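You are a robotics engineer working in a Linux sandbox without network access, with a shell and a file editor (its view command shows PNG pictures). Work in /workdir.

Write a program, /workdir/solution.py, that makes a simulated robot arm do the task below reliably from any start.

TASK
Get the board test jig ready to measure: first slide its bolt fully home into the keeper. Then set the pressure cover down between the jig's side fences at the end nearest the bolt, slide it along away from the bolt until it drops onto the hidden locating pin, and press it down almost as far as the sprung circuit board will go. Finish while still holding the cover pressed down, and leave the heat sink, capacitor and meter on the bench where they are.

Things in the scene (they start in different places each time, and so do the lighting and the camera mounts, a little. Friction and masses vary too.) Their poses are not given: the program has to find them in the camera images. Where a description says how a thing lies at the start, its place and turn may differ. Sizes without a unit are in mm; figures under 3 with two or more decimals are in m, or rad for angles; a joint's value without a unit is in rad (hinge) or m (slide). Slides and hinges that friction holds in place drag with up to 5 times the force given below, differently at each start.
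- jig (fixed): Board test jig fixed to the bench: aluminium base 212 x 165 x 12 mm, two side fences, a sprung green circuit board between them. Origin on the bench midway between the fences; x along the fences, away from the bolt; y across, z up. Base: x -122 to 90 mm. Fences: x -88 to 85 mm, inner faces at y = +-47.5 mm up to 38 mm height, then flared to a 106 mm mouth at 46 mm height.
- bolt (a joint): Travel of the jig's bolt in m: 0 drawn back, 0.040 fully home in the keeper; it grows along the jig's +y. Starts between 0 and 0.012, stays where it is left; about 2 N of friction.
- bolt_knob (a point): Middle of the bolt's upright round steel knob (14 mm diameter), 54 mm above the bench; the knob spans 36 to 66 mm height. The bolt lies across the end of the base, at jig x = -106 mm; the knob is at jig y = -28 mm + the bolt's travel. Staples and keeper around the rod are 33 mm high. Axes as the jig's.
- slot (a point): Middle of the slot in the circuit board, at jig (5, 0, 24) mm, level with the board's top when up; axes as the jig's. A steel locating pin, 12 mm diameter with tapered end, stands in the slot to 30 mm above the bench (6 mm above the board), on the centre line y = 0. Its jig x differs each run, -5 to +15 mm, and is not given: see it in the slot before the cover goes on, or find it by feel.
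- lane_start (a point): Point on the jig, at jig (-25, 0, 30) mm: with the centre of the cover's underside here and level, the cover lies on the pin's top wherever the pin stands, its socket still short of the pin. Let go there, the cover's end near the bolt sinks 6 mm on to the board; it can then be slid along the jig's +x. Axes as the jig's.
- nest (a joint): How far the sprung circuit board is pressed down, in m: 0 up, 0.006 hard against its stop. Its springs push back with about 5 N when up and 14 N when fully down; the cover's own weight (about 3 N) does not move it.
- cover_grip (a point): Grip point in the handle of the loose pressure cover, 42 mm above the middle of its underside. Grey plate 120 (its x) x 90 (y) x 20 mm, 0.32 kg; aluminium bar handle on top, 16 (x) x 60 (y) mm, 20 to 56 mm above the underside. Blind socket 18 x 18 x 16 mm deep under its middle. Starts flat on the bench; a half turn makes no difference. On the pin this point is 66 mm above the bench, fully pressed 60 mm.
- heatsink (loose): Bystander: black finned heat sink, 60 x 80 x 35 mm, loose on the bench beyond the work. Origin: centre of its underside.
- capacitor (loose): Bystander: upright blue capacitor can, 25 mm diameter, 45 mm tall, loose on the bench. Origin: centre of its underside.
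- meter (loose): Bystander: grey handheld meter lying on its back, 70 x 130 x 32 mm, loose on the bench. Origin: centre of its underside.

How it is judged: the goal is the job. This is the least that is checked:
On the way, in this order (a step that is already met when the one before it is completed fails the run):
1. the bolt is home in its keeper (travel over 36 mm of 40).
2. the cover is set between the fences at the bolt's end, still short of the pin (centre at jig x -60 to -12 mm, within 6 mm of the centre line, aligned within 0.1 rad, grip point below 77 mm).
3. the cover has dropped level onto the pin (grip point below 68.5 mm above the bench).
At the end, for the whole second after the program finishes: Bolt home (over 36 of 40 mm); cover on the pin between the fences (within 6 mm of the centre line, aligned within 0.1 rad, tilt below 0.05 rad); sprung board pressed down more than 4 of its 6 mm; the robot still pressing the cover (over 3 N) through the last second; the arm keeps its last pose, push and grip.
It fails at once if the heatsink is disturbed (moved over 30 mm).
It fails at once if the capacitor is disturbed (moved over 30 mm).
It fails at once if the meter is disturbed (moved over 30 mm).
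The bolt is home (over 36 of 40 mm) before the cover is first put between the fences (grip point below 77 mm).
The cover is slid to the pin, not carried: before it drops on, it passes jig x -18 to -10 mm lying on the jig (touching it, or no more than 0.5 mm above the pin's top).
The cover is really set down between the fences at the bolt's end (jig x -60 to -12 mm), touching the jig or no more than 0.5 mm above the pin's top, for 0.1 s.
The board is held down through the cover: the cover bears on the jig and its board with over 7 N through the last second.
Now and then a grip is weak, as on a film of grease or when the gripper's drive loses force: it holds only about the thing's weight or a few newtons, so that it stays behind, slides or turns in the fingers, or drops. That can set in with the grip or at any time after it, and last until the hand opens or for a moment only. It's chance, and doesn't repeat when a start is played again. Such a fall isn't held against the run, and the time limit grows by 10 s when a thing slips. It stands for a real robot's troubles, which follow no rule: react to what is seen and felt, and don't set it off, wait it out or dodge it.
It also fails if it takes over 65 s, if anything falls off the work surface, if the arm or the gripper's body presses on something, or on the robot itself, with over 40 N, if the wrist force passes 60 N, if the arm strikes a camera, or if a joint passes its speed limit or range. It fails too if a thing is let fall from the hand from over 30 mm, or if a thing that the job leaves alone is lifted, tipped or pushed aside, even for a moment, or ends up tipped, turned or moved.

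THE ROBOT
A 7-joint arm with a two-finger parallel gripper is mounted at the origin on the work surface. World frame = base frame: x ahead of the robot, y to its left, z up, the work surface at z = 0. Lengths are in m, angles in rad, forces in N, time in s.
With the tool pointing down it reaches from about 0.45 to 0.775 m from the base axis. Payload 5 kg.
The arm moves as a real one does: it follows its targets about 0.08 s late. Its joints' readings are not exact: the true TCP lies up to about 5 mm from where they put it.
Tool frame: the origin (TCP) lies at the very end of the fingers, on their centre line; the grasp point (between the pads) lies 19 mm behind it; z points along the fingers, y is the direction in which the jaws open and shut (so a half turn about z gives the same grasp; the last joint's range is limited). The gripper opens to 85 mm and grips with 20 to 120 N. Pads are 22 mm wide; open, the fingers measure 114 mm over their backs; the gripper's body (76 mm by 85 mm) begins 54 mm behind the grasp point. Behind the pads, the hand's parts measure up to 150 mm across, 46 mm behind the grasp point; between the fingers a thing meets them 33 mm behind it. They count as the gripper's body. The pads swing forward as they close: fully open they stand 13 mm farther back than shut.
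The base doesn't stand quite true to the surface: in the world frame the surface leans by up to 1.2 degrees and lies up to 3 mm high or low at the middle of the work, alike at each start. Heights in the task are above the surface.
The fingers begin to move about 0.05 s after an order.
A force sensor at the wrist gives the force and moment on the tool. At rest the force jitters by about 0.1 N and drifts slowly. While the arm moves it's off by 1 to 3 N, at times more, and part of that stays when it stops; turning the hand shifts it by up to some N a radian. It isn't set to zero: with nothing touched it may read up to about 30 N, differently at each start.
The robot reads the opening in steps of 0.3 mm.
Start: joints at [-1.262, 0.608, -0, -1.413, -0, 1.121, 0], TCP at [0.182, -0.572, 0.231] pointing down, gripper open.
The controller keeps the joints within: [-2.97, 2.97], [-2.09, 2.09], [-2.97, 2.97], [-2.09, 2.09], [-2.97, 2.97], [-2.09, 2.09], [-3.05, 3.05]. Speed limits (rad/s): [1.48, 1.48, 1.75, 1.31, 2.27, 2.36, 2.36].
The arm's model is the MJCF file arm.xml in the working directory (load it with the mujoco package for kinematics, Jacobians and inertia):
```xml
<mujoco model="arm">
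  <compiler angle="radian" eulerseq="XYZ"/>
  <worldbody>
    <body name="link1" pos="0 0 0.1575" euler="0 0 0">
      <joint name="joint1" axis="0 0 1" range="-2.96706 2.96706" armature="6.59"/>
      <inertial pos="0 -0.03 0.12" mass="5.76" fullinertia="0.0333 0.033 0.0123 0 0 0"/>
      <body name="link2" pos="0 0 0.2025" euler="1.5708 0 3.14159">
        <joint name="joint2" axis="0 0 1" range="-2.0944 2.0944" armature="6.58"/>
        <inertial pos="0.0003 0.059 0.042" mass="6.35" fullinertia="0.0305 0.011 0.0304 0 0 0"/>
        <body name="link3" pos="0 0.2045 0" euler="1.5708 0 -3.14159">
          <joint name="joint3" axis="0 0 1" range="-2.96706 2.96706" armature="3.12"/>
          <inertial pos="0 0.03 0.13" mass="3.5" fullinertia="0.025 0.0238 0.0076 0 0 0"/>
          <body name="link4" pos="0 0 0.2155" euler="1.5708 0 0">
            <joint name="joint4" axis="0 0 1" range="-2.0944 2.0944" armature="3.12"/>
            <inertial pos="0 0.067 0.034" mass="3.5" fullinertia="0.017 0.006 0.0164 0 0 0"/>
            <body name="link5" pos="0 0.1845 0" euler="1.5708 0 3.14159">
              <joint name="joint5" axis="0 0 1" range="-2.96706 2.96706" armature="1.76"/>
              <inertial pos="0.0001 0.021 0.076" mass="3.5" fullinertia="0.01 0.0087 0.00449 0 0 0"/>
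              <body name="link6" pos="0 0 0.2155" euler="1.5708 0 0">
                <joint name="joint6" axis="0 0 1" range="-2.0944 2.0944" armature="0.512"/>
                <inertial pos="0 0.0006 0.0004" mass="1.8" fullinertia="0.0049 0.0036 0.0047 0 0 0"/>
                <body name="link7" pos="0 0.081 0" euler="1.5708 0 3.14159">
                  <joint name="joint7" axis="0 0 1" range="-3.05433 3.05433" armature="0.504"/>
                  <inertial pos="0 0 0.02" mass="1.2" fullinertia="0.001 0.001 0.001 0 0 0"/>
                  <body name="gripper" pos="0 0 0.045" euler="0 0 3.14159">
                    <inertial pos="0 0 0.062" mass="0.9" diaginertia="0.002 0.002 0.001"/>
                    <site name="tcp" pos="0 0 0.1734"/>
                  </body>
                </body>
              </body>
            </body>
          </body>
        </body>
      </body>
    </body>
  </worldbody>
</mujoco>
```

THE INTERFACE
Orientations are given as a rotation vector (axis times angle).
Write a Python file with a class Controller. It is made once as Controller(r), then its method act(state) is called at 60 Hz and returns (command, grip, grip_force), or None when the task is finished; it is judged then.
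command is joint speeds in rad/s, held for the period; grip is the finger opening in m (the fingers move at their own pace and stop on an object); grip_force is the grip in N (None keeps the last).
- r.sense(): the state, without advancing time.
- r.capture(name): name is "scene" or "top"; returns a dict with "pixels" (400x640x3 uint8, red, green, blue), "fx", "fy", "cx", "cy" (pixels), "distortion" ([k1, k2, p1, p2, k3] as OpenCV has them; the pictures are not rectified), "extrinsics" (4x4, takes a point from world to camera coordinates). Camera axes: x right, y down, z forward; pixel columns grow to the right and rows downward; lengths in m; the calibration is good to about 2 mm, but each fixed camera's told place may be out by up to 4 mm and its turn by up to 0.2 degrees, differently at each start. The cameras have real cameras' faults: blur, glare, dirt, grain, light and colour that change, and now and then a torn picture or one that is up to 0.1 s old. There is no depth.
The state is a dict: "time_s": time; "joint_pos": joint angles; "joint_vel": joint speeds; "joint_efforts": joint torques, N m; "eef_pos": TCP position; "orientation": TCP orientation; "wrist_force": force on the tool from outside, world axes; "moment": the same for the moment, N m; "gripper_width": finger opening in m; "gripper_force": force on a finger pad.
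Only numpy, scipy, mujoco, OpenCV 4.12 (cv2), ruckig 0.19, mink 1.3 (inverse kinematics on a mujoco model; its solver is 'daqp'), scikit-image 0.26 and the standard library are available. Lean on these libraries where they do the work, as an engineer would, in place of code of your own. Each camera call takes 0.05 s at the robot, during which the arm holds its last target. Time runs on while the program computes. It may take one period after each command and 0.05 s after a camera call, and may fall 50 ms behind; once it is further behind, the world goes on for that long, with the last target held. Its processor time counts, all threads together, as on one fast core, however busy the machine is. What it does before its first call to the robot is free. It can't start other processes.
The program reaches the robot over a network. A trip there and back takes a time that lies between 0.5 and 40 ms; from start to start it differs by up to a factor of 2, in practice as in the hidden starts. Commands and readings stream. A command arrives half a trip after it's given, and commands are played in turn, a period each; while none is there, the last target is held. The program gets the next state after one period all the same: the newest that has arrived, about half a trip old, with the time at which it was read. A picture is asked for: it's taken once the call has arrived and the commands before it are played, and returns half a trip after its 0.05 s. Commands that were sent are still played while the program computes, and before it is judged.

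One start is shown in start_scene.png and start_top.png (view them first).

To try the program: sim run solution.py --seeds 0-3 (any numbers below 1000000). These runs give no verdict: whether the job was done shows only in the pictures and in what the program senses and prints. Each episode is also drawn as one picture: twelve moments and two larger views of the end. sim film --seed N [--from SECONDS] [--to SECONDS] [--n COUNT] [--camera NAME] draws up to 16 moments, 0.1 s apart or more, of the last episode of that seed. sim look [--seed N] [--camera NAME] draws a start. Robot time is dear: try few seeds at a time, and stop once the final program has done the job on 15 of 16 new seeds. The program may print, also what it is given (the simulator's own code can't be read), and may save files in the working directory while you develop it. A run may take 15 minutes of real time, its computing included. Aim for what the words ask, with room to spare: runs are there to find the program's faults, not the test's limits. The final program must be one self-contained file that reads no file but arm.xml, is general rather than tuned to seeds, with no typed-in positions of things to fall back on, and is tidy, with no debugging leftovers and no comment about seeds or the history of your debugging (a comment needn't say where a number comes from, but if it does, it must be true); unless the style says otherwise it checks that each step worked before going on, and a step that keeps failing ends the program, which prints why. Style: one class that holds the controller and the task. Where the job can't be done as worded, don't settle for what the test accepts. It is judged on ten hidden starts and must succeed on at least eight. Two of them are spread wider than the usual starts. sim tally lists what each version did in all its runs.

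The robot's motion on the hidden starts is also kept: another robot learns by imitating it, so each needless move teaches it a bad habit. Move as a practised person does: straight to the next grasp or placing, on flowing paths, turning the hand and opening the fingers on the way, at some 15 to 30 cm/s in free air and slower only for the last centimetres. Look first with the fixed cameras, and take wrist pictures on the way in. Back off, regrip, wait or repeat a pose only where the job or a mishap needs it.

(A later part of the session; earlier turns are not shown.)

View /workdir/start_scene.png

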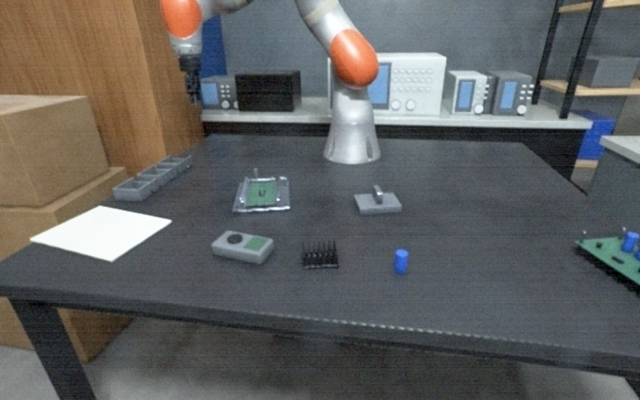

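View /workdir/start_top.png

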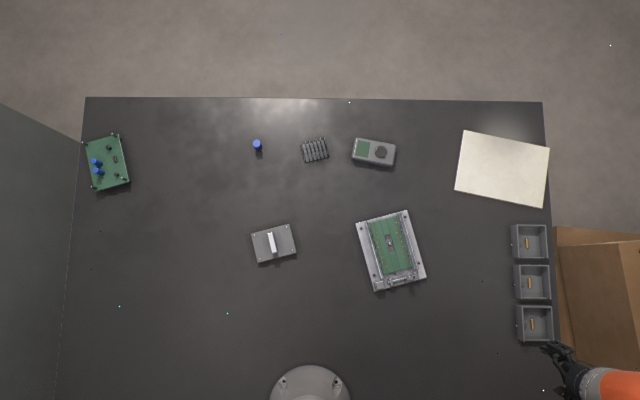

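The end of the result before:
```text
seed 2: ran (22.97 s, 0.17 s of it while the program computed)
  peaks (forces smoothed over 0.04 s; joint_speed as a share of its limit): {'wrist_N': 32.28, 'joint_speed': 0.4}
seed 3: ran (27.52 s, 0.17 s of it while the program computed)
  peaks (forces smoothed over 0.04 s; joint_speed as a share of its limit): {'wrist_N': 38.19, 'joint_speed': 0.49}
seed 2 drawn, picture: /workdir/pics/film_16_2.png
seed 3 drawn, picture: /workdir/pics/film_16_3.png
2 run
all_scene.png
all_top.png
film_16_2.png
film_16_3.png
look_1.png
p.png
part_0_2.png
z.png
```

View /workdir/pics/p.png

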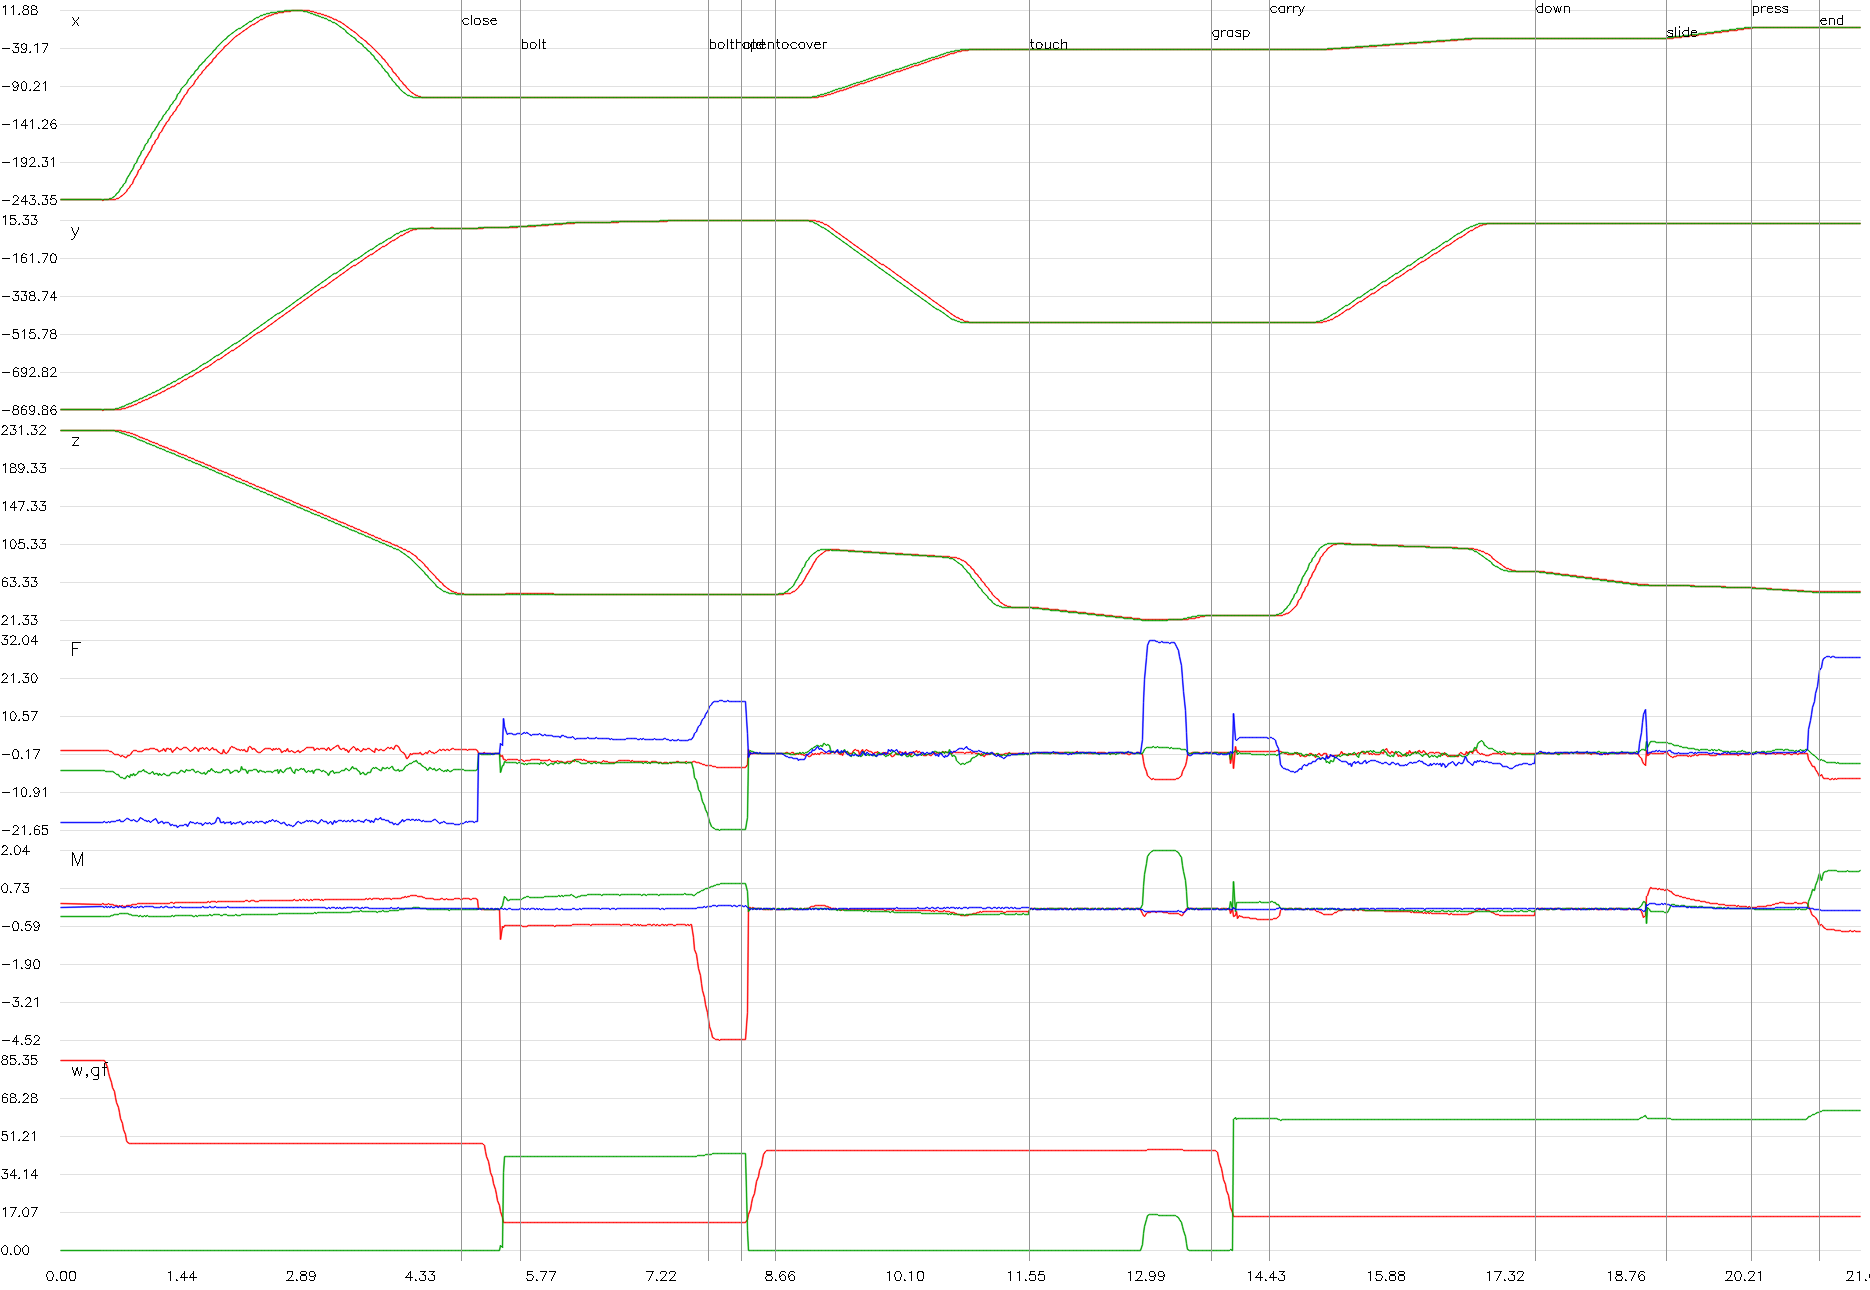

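```bash
cd /workdir; python pl.py -2 17.3 30 a;  python pl.py -1 16 30 b; python pl.py -1 3 9 c
```

View /workdir/pics/film_16_2.png

View /workdir/pics/pa.png

View /workdir/pics/pb.png

View /workdir/pics/pc.png

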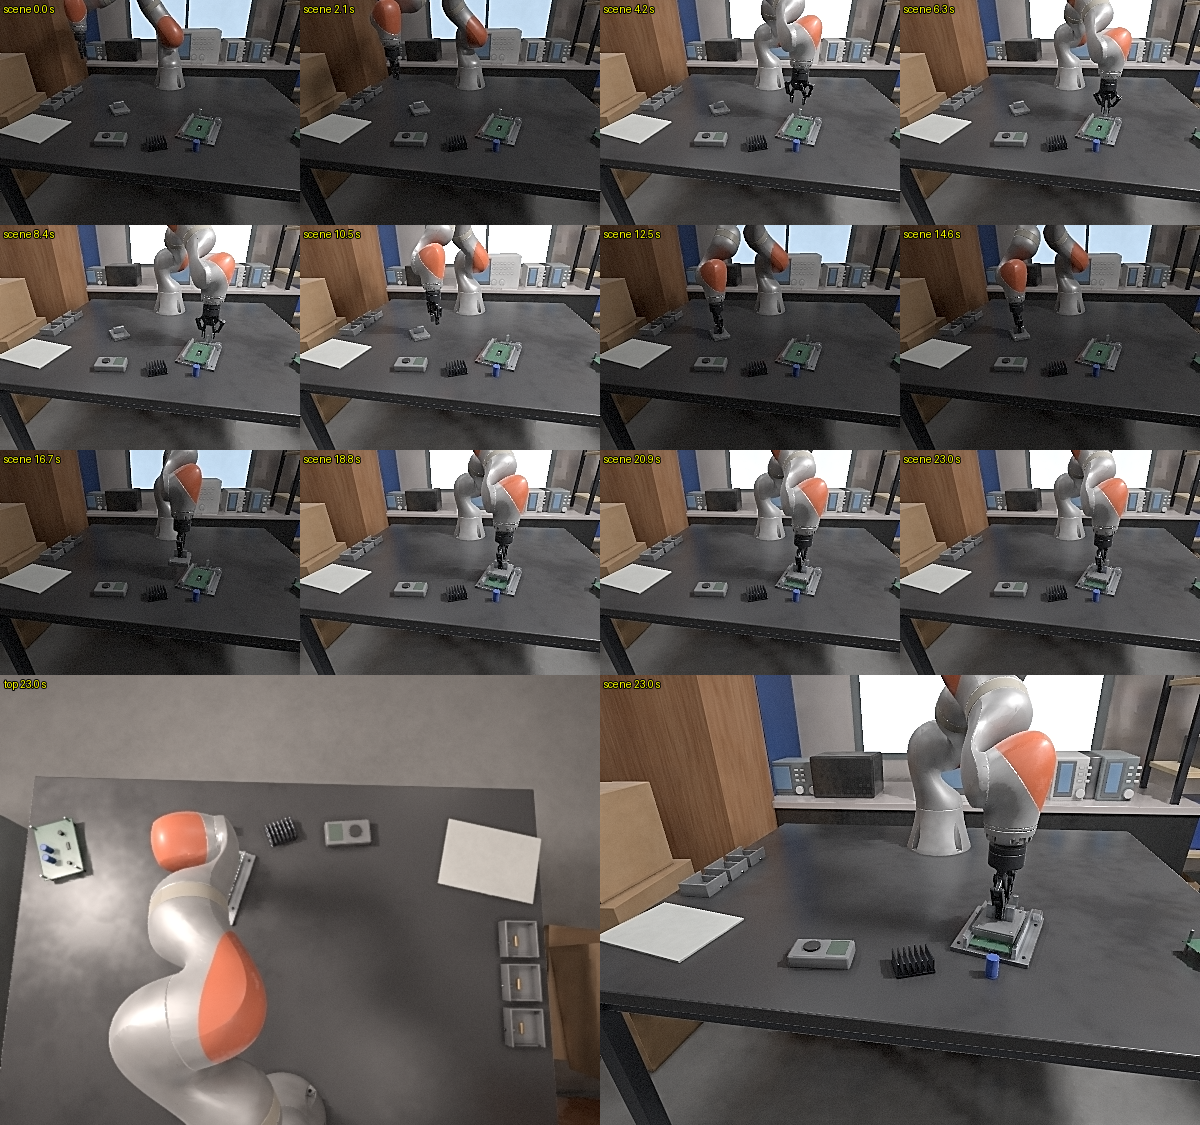

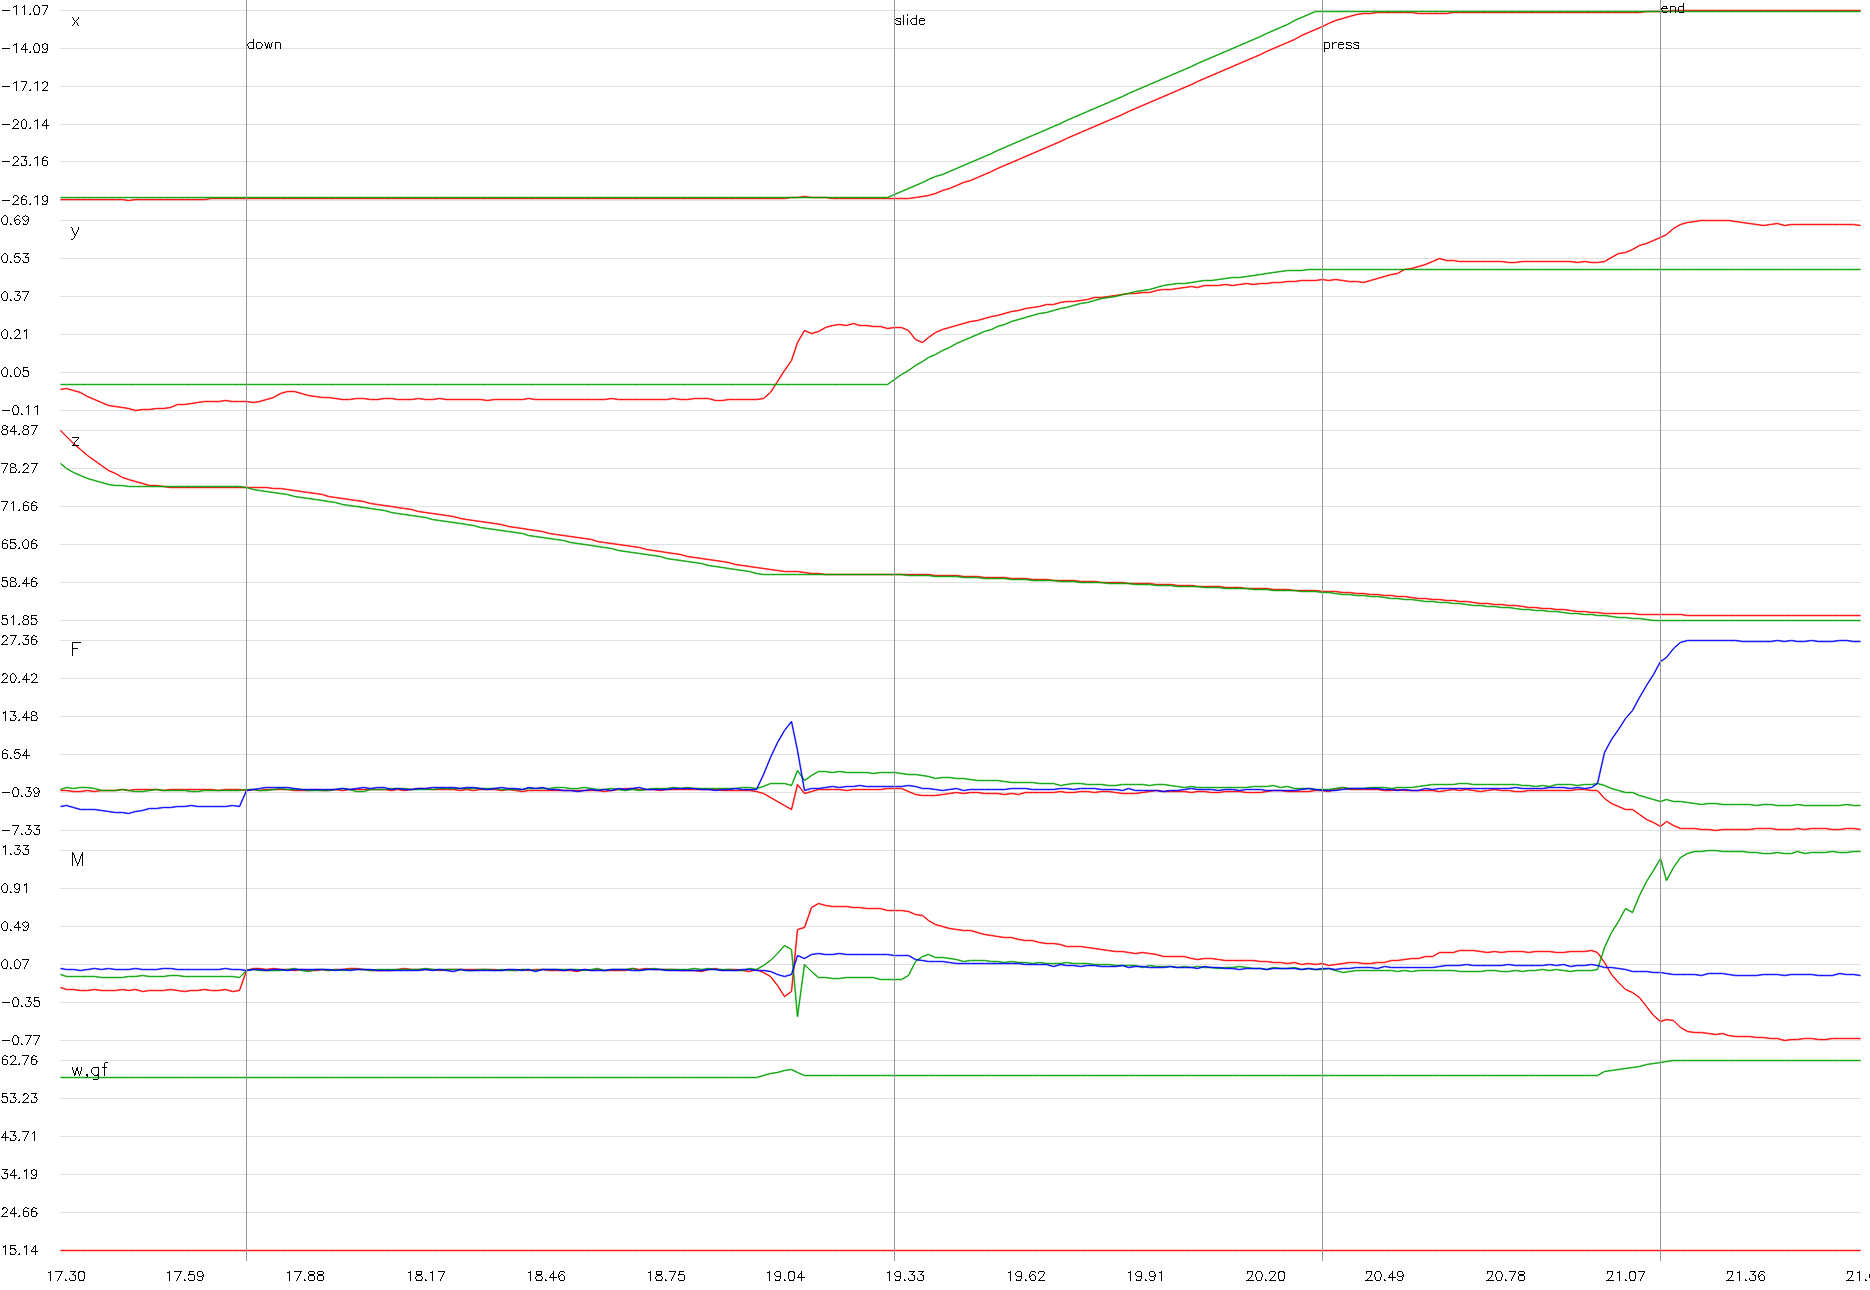

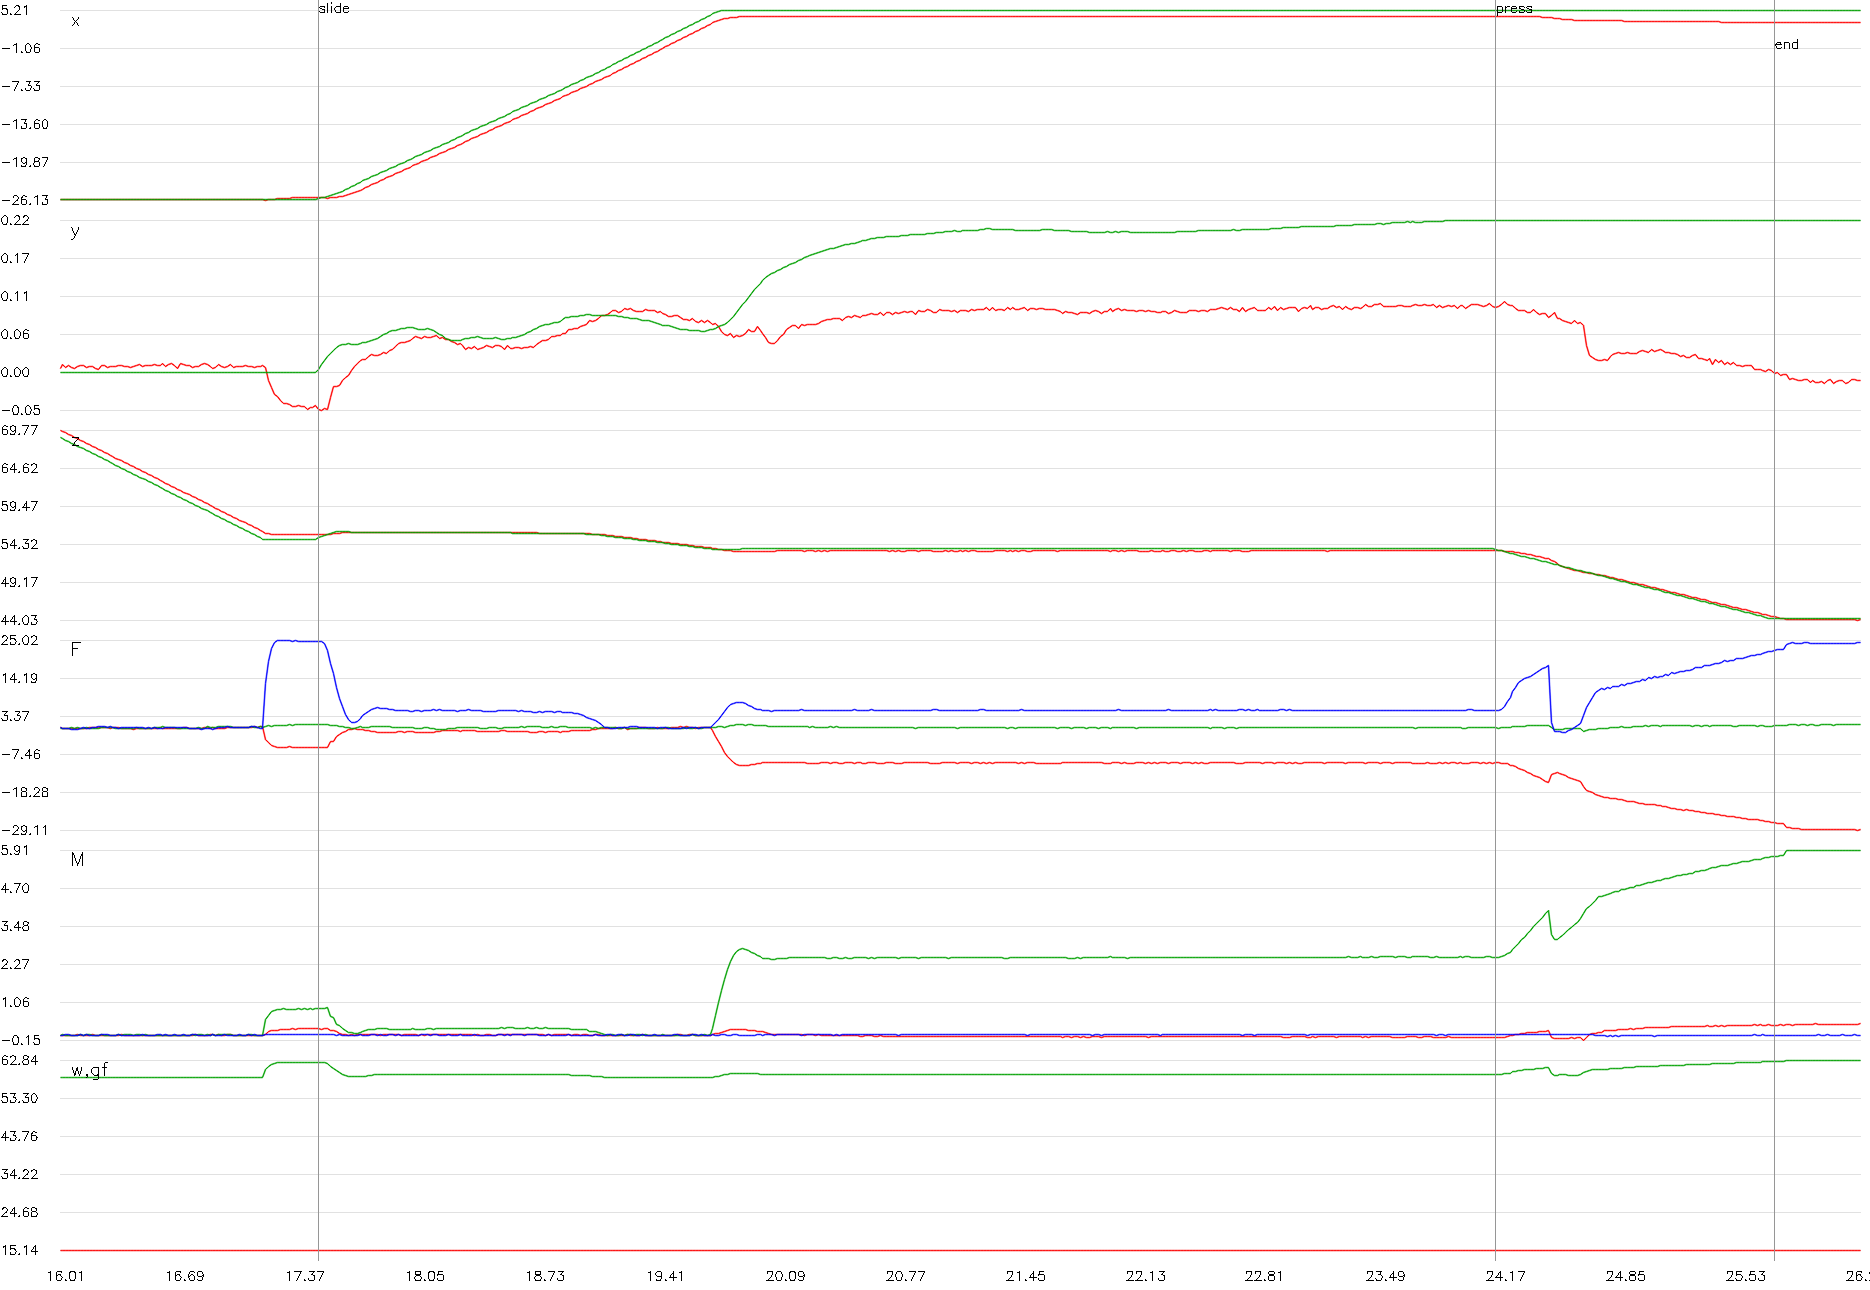

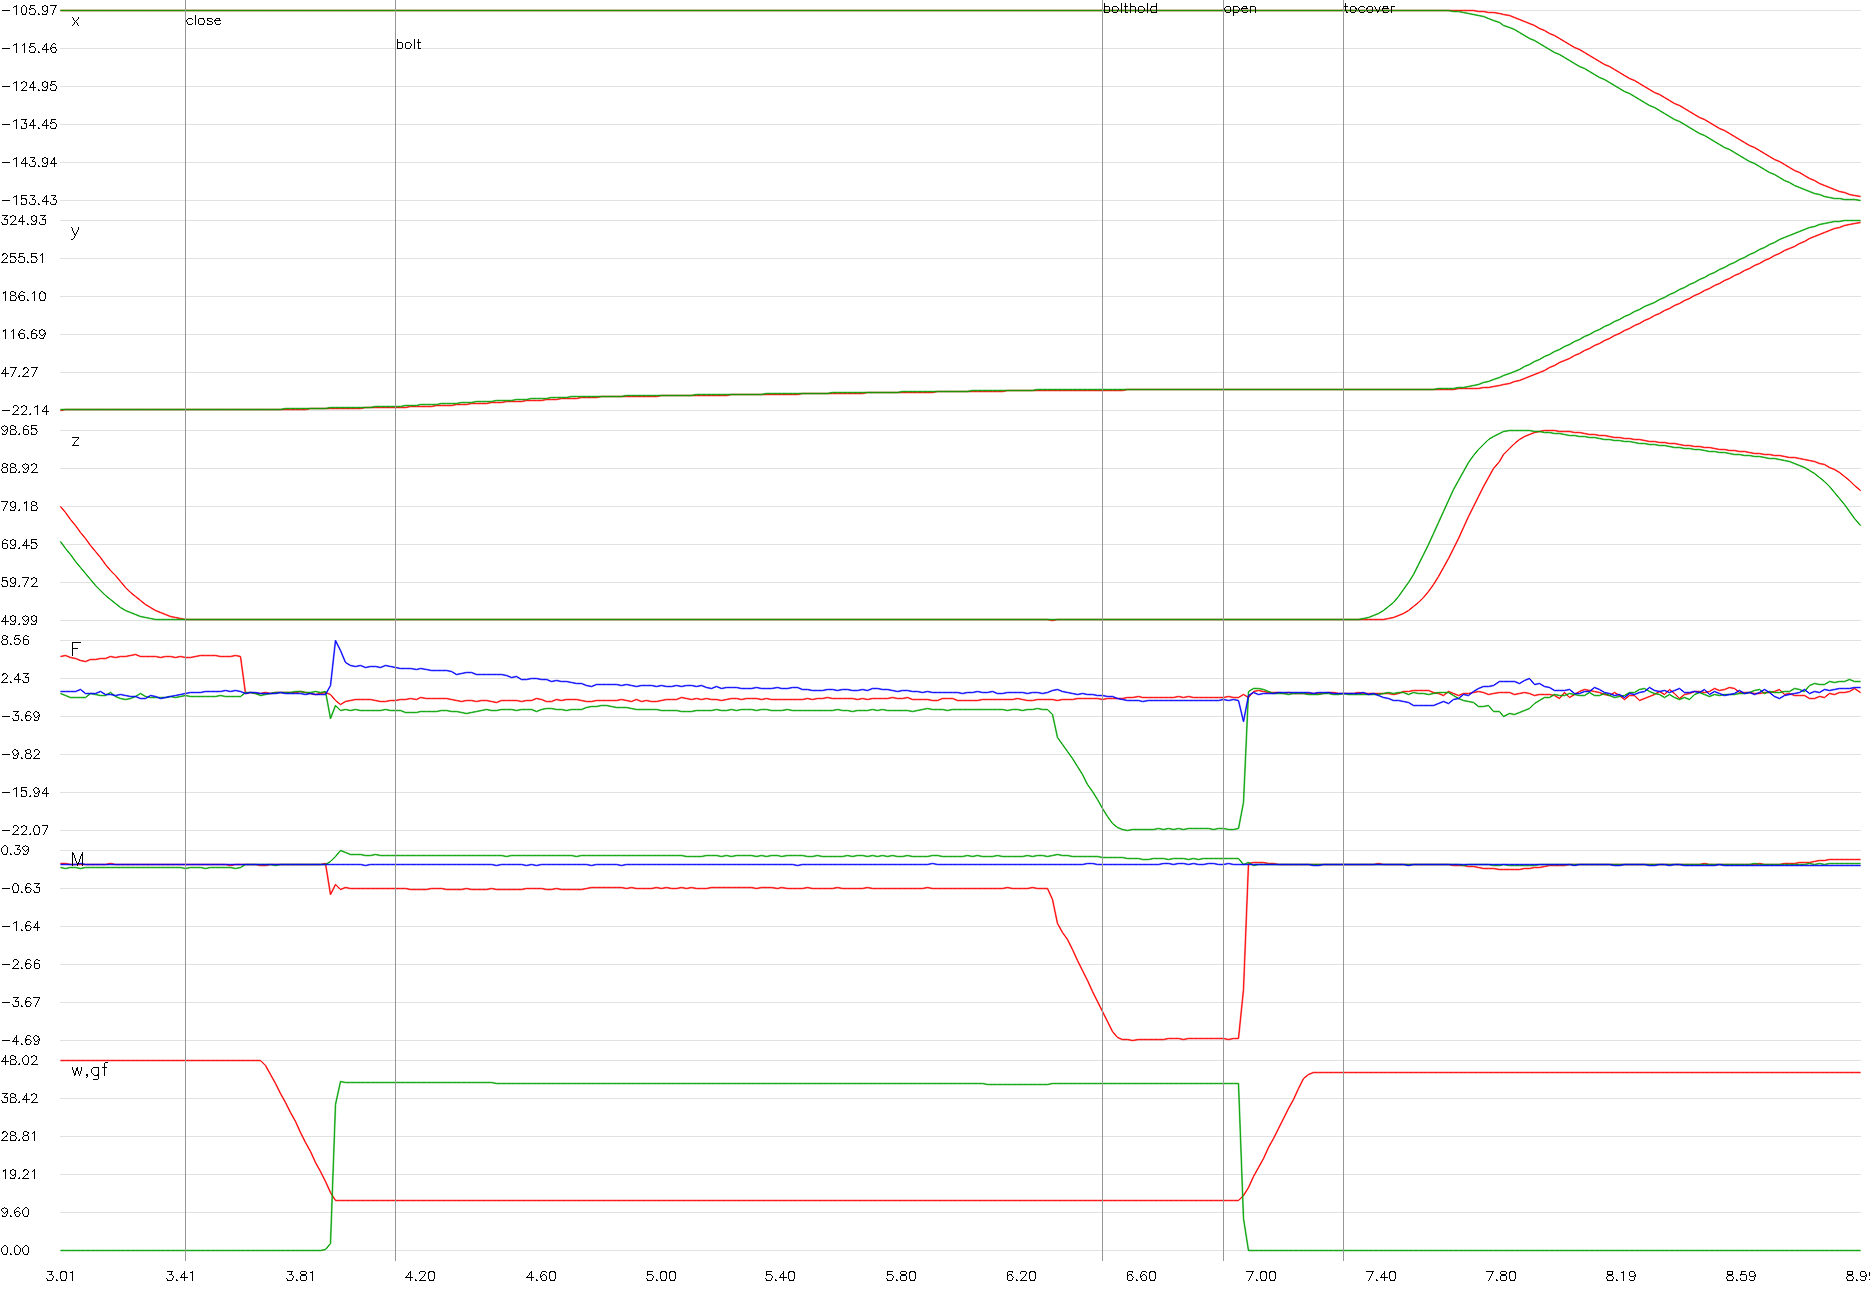

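```bash
cd /workdir; cat > id.py <<'E'
import pickle,glob,numpy as np
np.set_printoptions(precision=2,suppress=True,linewidth=170)
for f in sorted(glob.glob('data/l_*')):
    d=pickle.load(open(f,'rb')); L=d['log']; g=lambda k:np.array([l[k] for l in L]); ph=g('ph'); P=g('eef_pos')*1e3; C=g('pose')[:,:3]*1e3; W=np.c_[g('wrist_force'),g('moment')]-g('zero')
    print(d['jig'],d['cov'],g('time_s')[:5], np.abs(g('q')[-1]-g('joint_pos')[-1]).max(), g('joint_pos')[-1])
    i=np.where(ph=='down')[0][0]; print('vel step',np.diff(P[i-1:i+16,2])*60, np.diff(C[i-1:i+4,2])*60)
    for p in('touch','down'):
        k=np.where((ph==p)&(W[:,2]>1.5))[0][0]; print(p); print(np.c_[P[k-2:k+12,2],C[k-2:k+12,2],W[k-2:k+12]].T)
    k=np.where(ph=='bolthold')[0][-1]; print('bolt',W[k])
E
python id.py
```

```text
[ 0.66  0.19  0.    0.    0.   -0.29] [ 0.49 -0.24  0.    0.    0.    0.61] [0.   0.5  0.52 0.53 0.55] 0.0012541718526716261 [ 0.38  1.01 -0.15 -1.18  0.16  0.96  2.06]
vel step [  0.28  -0.03  -0.4   -1.78  -4.19  -6.2   -8.72  -9.84 -10.82 -11.42 -11.78 -12.05 -11.89 -12.23 -12.04 -12.16] [-12. -12. -12. -12.]
touch
[[22.59 22.42 22.25 22.12 22.05 21.99 21.96 21.95 21.95 21.95 21.95 21.96 21.96 21.96]
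 [21.67 21.5  21.33 21.33 21.33 21.33 21.33 21.33 21.33 21.33 21.33 21.33 21.33 21.33]
 [ 0.1   0.1  -0.41 -1.96 -3.18 -4.49 -5.44 -5.99 -6.29 -6.45 -6.42 -6.52 -6.55 -6.52]
 [-0.13 -0.01  0.15  1.    2.01  3.02  3.38  3.61  3.72  3.74  3.8   3.79  3.79  3.87]
 [-0.01 -0.    4.01 14.44 20.85 27.02 30.53 31.82 32.   32.04 31.91 31.9  31.57 31.53]
 [ 0.    0.   -0.1  -0.    0.08  0.29  0.39  0.44  0.45  0.48  0.48  0.49  0.47  0.49]
 [ 0.    0.01  0.2   0.81  1.21  1.54  1.76  1.87  1.92  1.95  1.96  1.96  1.97  1.96]
 [ 0.   -0.01 -0.01 -0.06 -0.1  -0.09 -0.08 -0.07 -0.09 -0.08 -0.09 -0.09 -0.09 -0.09]]
down
[[61.17 60.97 60.77 60.61 60.47 60.36 60.28 60.23 60.15 60.   59.91 59.85 59.81 59.79]
 [60.2  60.   59.8  59.8  59.8  59.8  59.8  59.8  59.8  59.8  59.8  59.8  59.8  59.8 ]
 [-0.04 -0.18 -0.54 -0.96 -1.74 -2.38 -3.16  1.85 -0.18  0.5   1.05  1.01  0.91  0.91]
 [ 0.42  0.4   0.8   1.43  1.74  1.88  1.85  3.06  1.89  2.67  3.16  3.12  3.1   3.13]
 [-0.02  0.07  2.72  5.95  8.71 10.92 12.54  7.23 -0.06  0.24  0.29  0.44  0.56  0.5 ]
 [-0.01  0.01 -0.01 -0.03 -0.11 -0.2  -0.17  0.28  0.47  0.66  0.69  0.67  0.65  0.65]
 [ 0.02  0.    0.06  0.12  0.23  0.34  0.28 -0.62 -0.07 -0.21 -0.29 -0.28 -0.29 -0.28]
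 [ 0.   -0.   -0.   -0.02 -0.05 -0.07 -0.05  0.17  0.13  0.18  0.19  0.17  0.17  0.19]]
bolt [ -9.87 -19.61  14.7   -4.07   2.12   0.12]
[ 0.61 -0.12  0.    0.    0.    0.05] [ 0.44  0.19  0.    0.    0.   -0.97] [0.   0.49 0.51 0.53 0.54] 0.004813456997321719 [-0.54  1.01  0.57 -1.38 -0.61  0.93 -1.44]
vel step [ -0.     0.02  -0.35  -1.76  -4.43  -6.51  -8.66  -9.8  -10.84 -11.31 -11.78 -11.96 -11.86 -12.06 -11.95 -12.23] [-12. -12. -12. -12.]
touch
[[20.92 20.75 20.6  20.49 20.42 20.38 20.37 20.37 20.37 20.37 20.37 20.38 20.38 20.38]
 [20.   19.83 19.83 19.83 19.83 19.83 19.83 19.83 19.83 19.83 19.83 19.83 19.83 19.83]
 [-0.15 -0.24 -1.81 -3.82 -5.58 -6.6  -7.49 -8.03 -8.38 -8.48 -8.54 -8.5  -8.59 -8.56]
 [ 0.03  0.09 -0.14 -1.01 -2.29 -2.81 -2.81 -2.52 -2.37 -2.34 -2.46 -2.32 -2.36 -2.37]
 [ 0.05  0.04 11.46 20.77 29.33 34.64 36.58 37.41 37.61 37.57 37.55 37.3  37.04 37.03]
 [ 0.   -0.    0.22  0.19 -0.03 -0.13 -0.12 -0.05 -0.01 -0.02 -0.01 -0.02  0.   -0.  ]
 [-0.    0.    0.56  1.12  1.55  1.84  2.02  2.16  2.22  2.26  2.27  2.27  2.28  2.29]
 [-0.01 -0.01  0.03  0.1   0.08  0.07  0.07  0.07  0.07  0.06  0.07  0.08  0.08  0.08]]
down
[[56.17 55.97 55.78 55.69 55.63 55.6  55.58 55.57 55.57 55.56 55.57 55.57 55.57 55.57]
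 [55.2  55.   55.   55.   55.   55.   55.   55.   55.   55.   55.   55.   55.   55.  ]
 [ 0.23  0.26 -3.48 -4.14 -4.92 -5.4  -5.53 -5.56 -5.53 -5.51 -5.48 -5.5  -5.62 -5.66]
 [ 0.32  0.22  0.23  0.29  0.24  0.38  0.34  0.39  0.32  0.41  0.53  0.42  0.58  0.52]
 [-0.19 -0.09 12.57 18.95 22.49 24.42 24.86 25.02 24.83 24.8  24.84 24.73 24.74 24.67]
 [-0.   -0.    0.01  0.08  0.1   0.11  0.12  0.12  0.13  0.14  0.14  0.15  0.15  0.15]
 [-0.01 -0.    0.49  0.63  0.75  0.81  0.82  0.84  0.85  0.84  0.82  0.84  0.84  0.85]
 [-0.01 -0.    0.01  0.01  0.01  0.01  0.02  0.02  0.03  0.03  0.03  0.03  0.02  0.03]]
bolt [  0.52 -21.86  -1.17  -4.66  -0.1    0.01]
```

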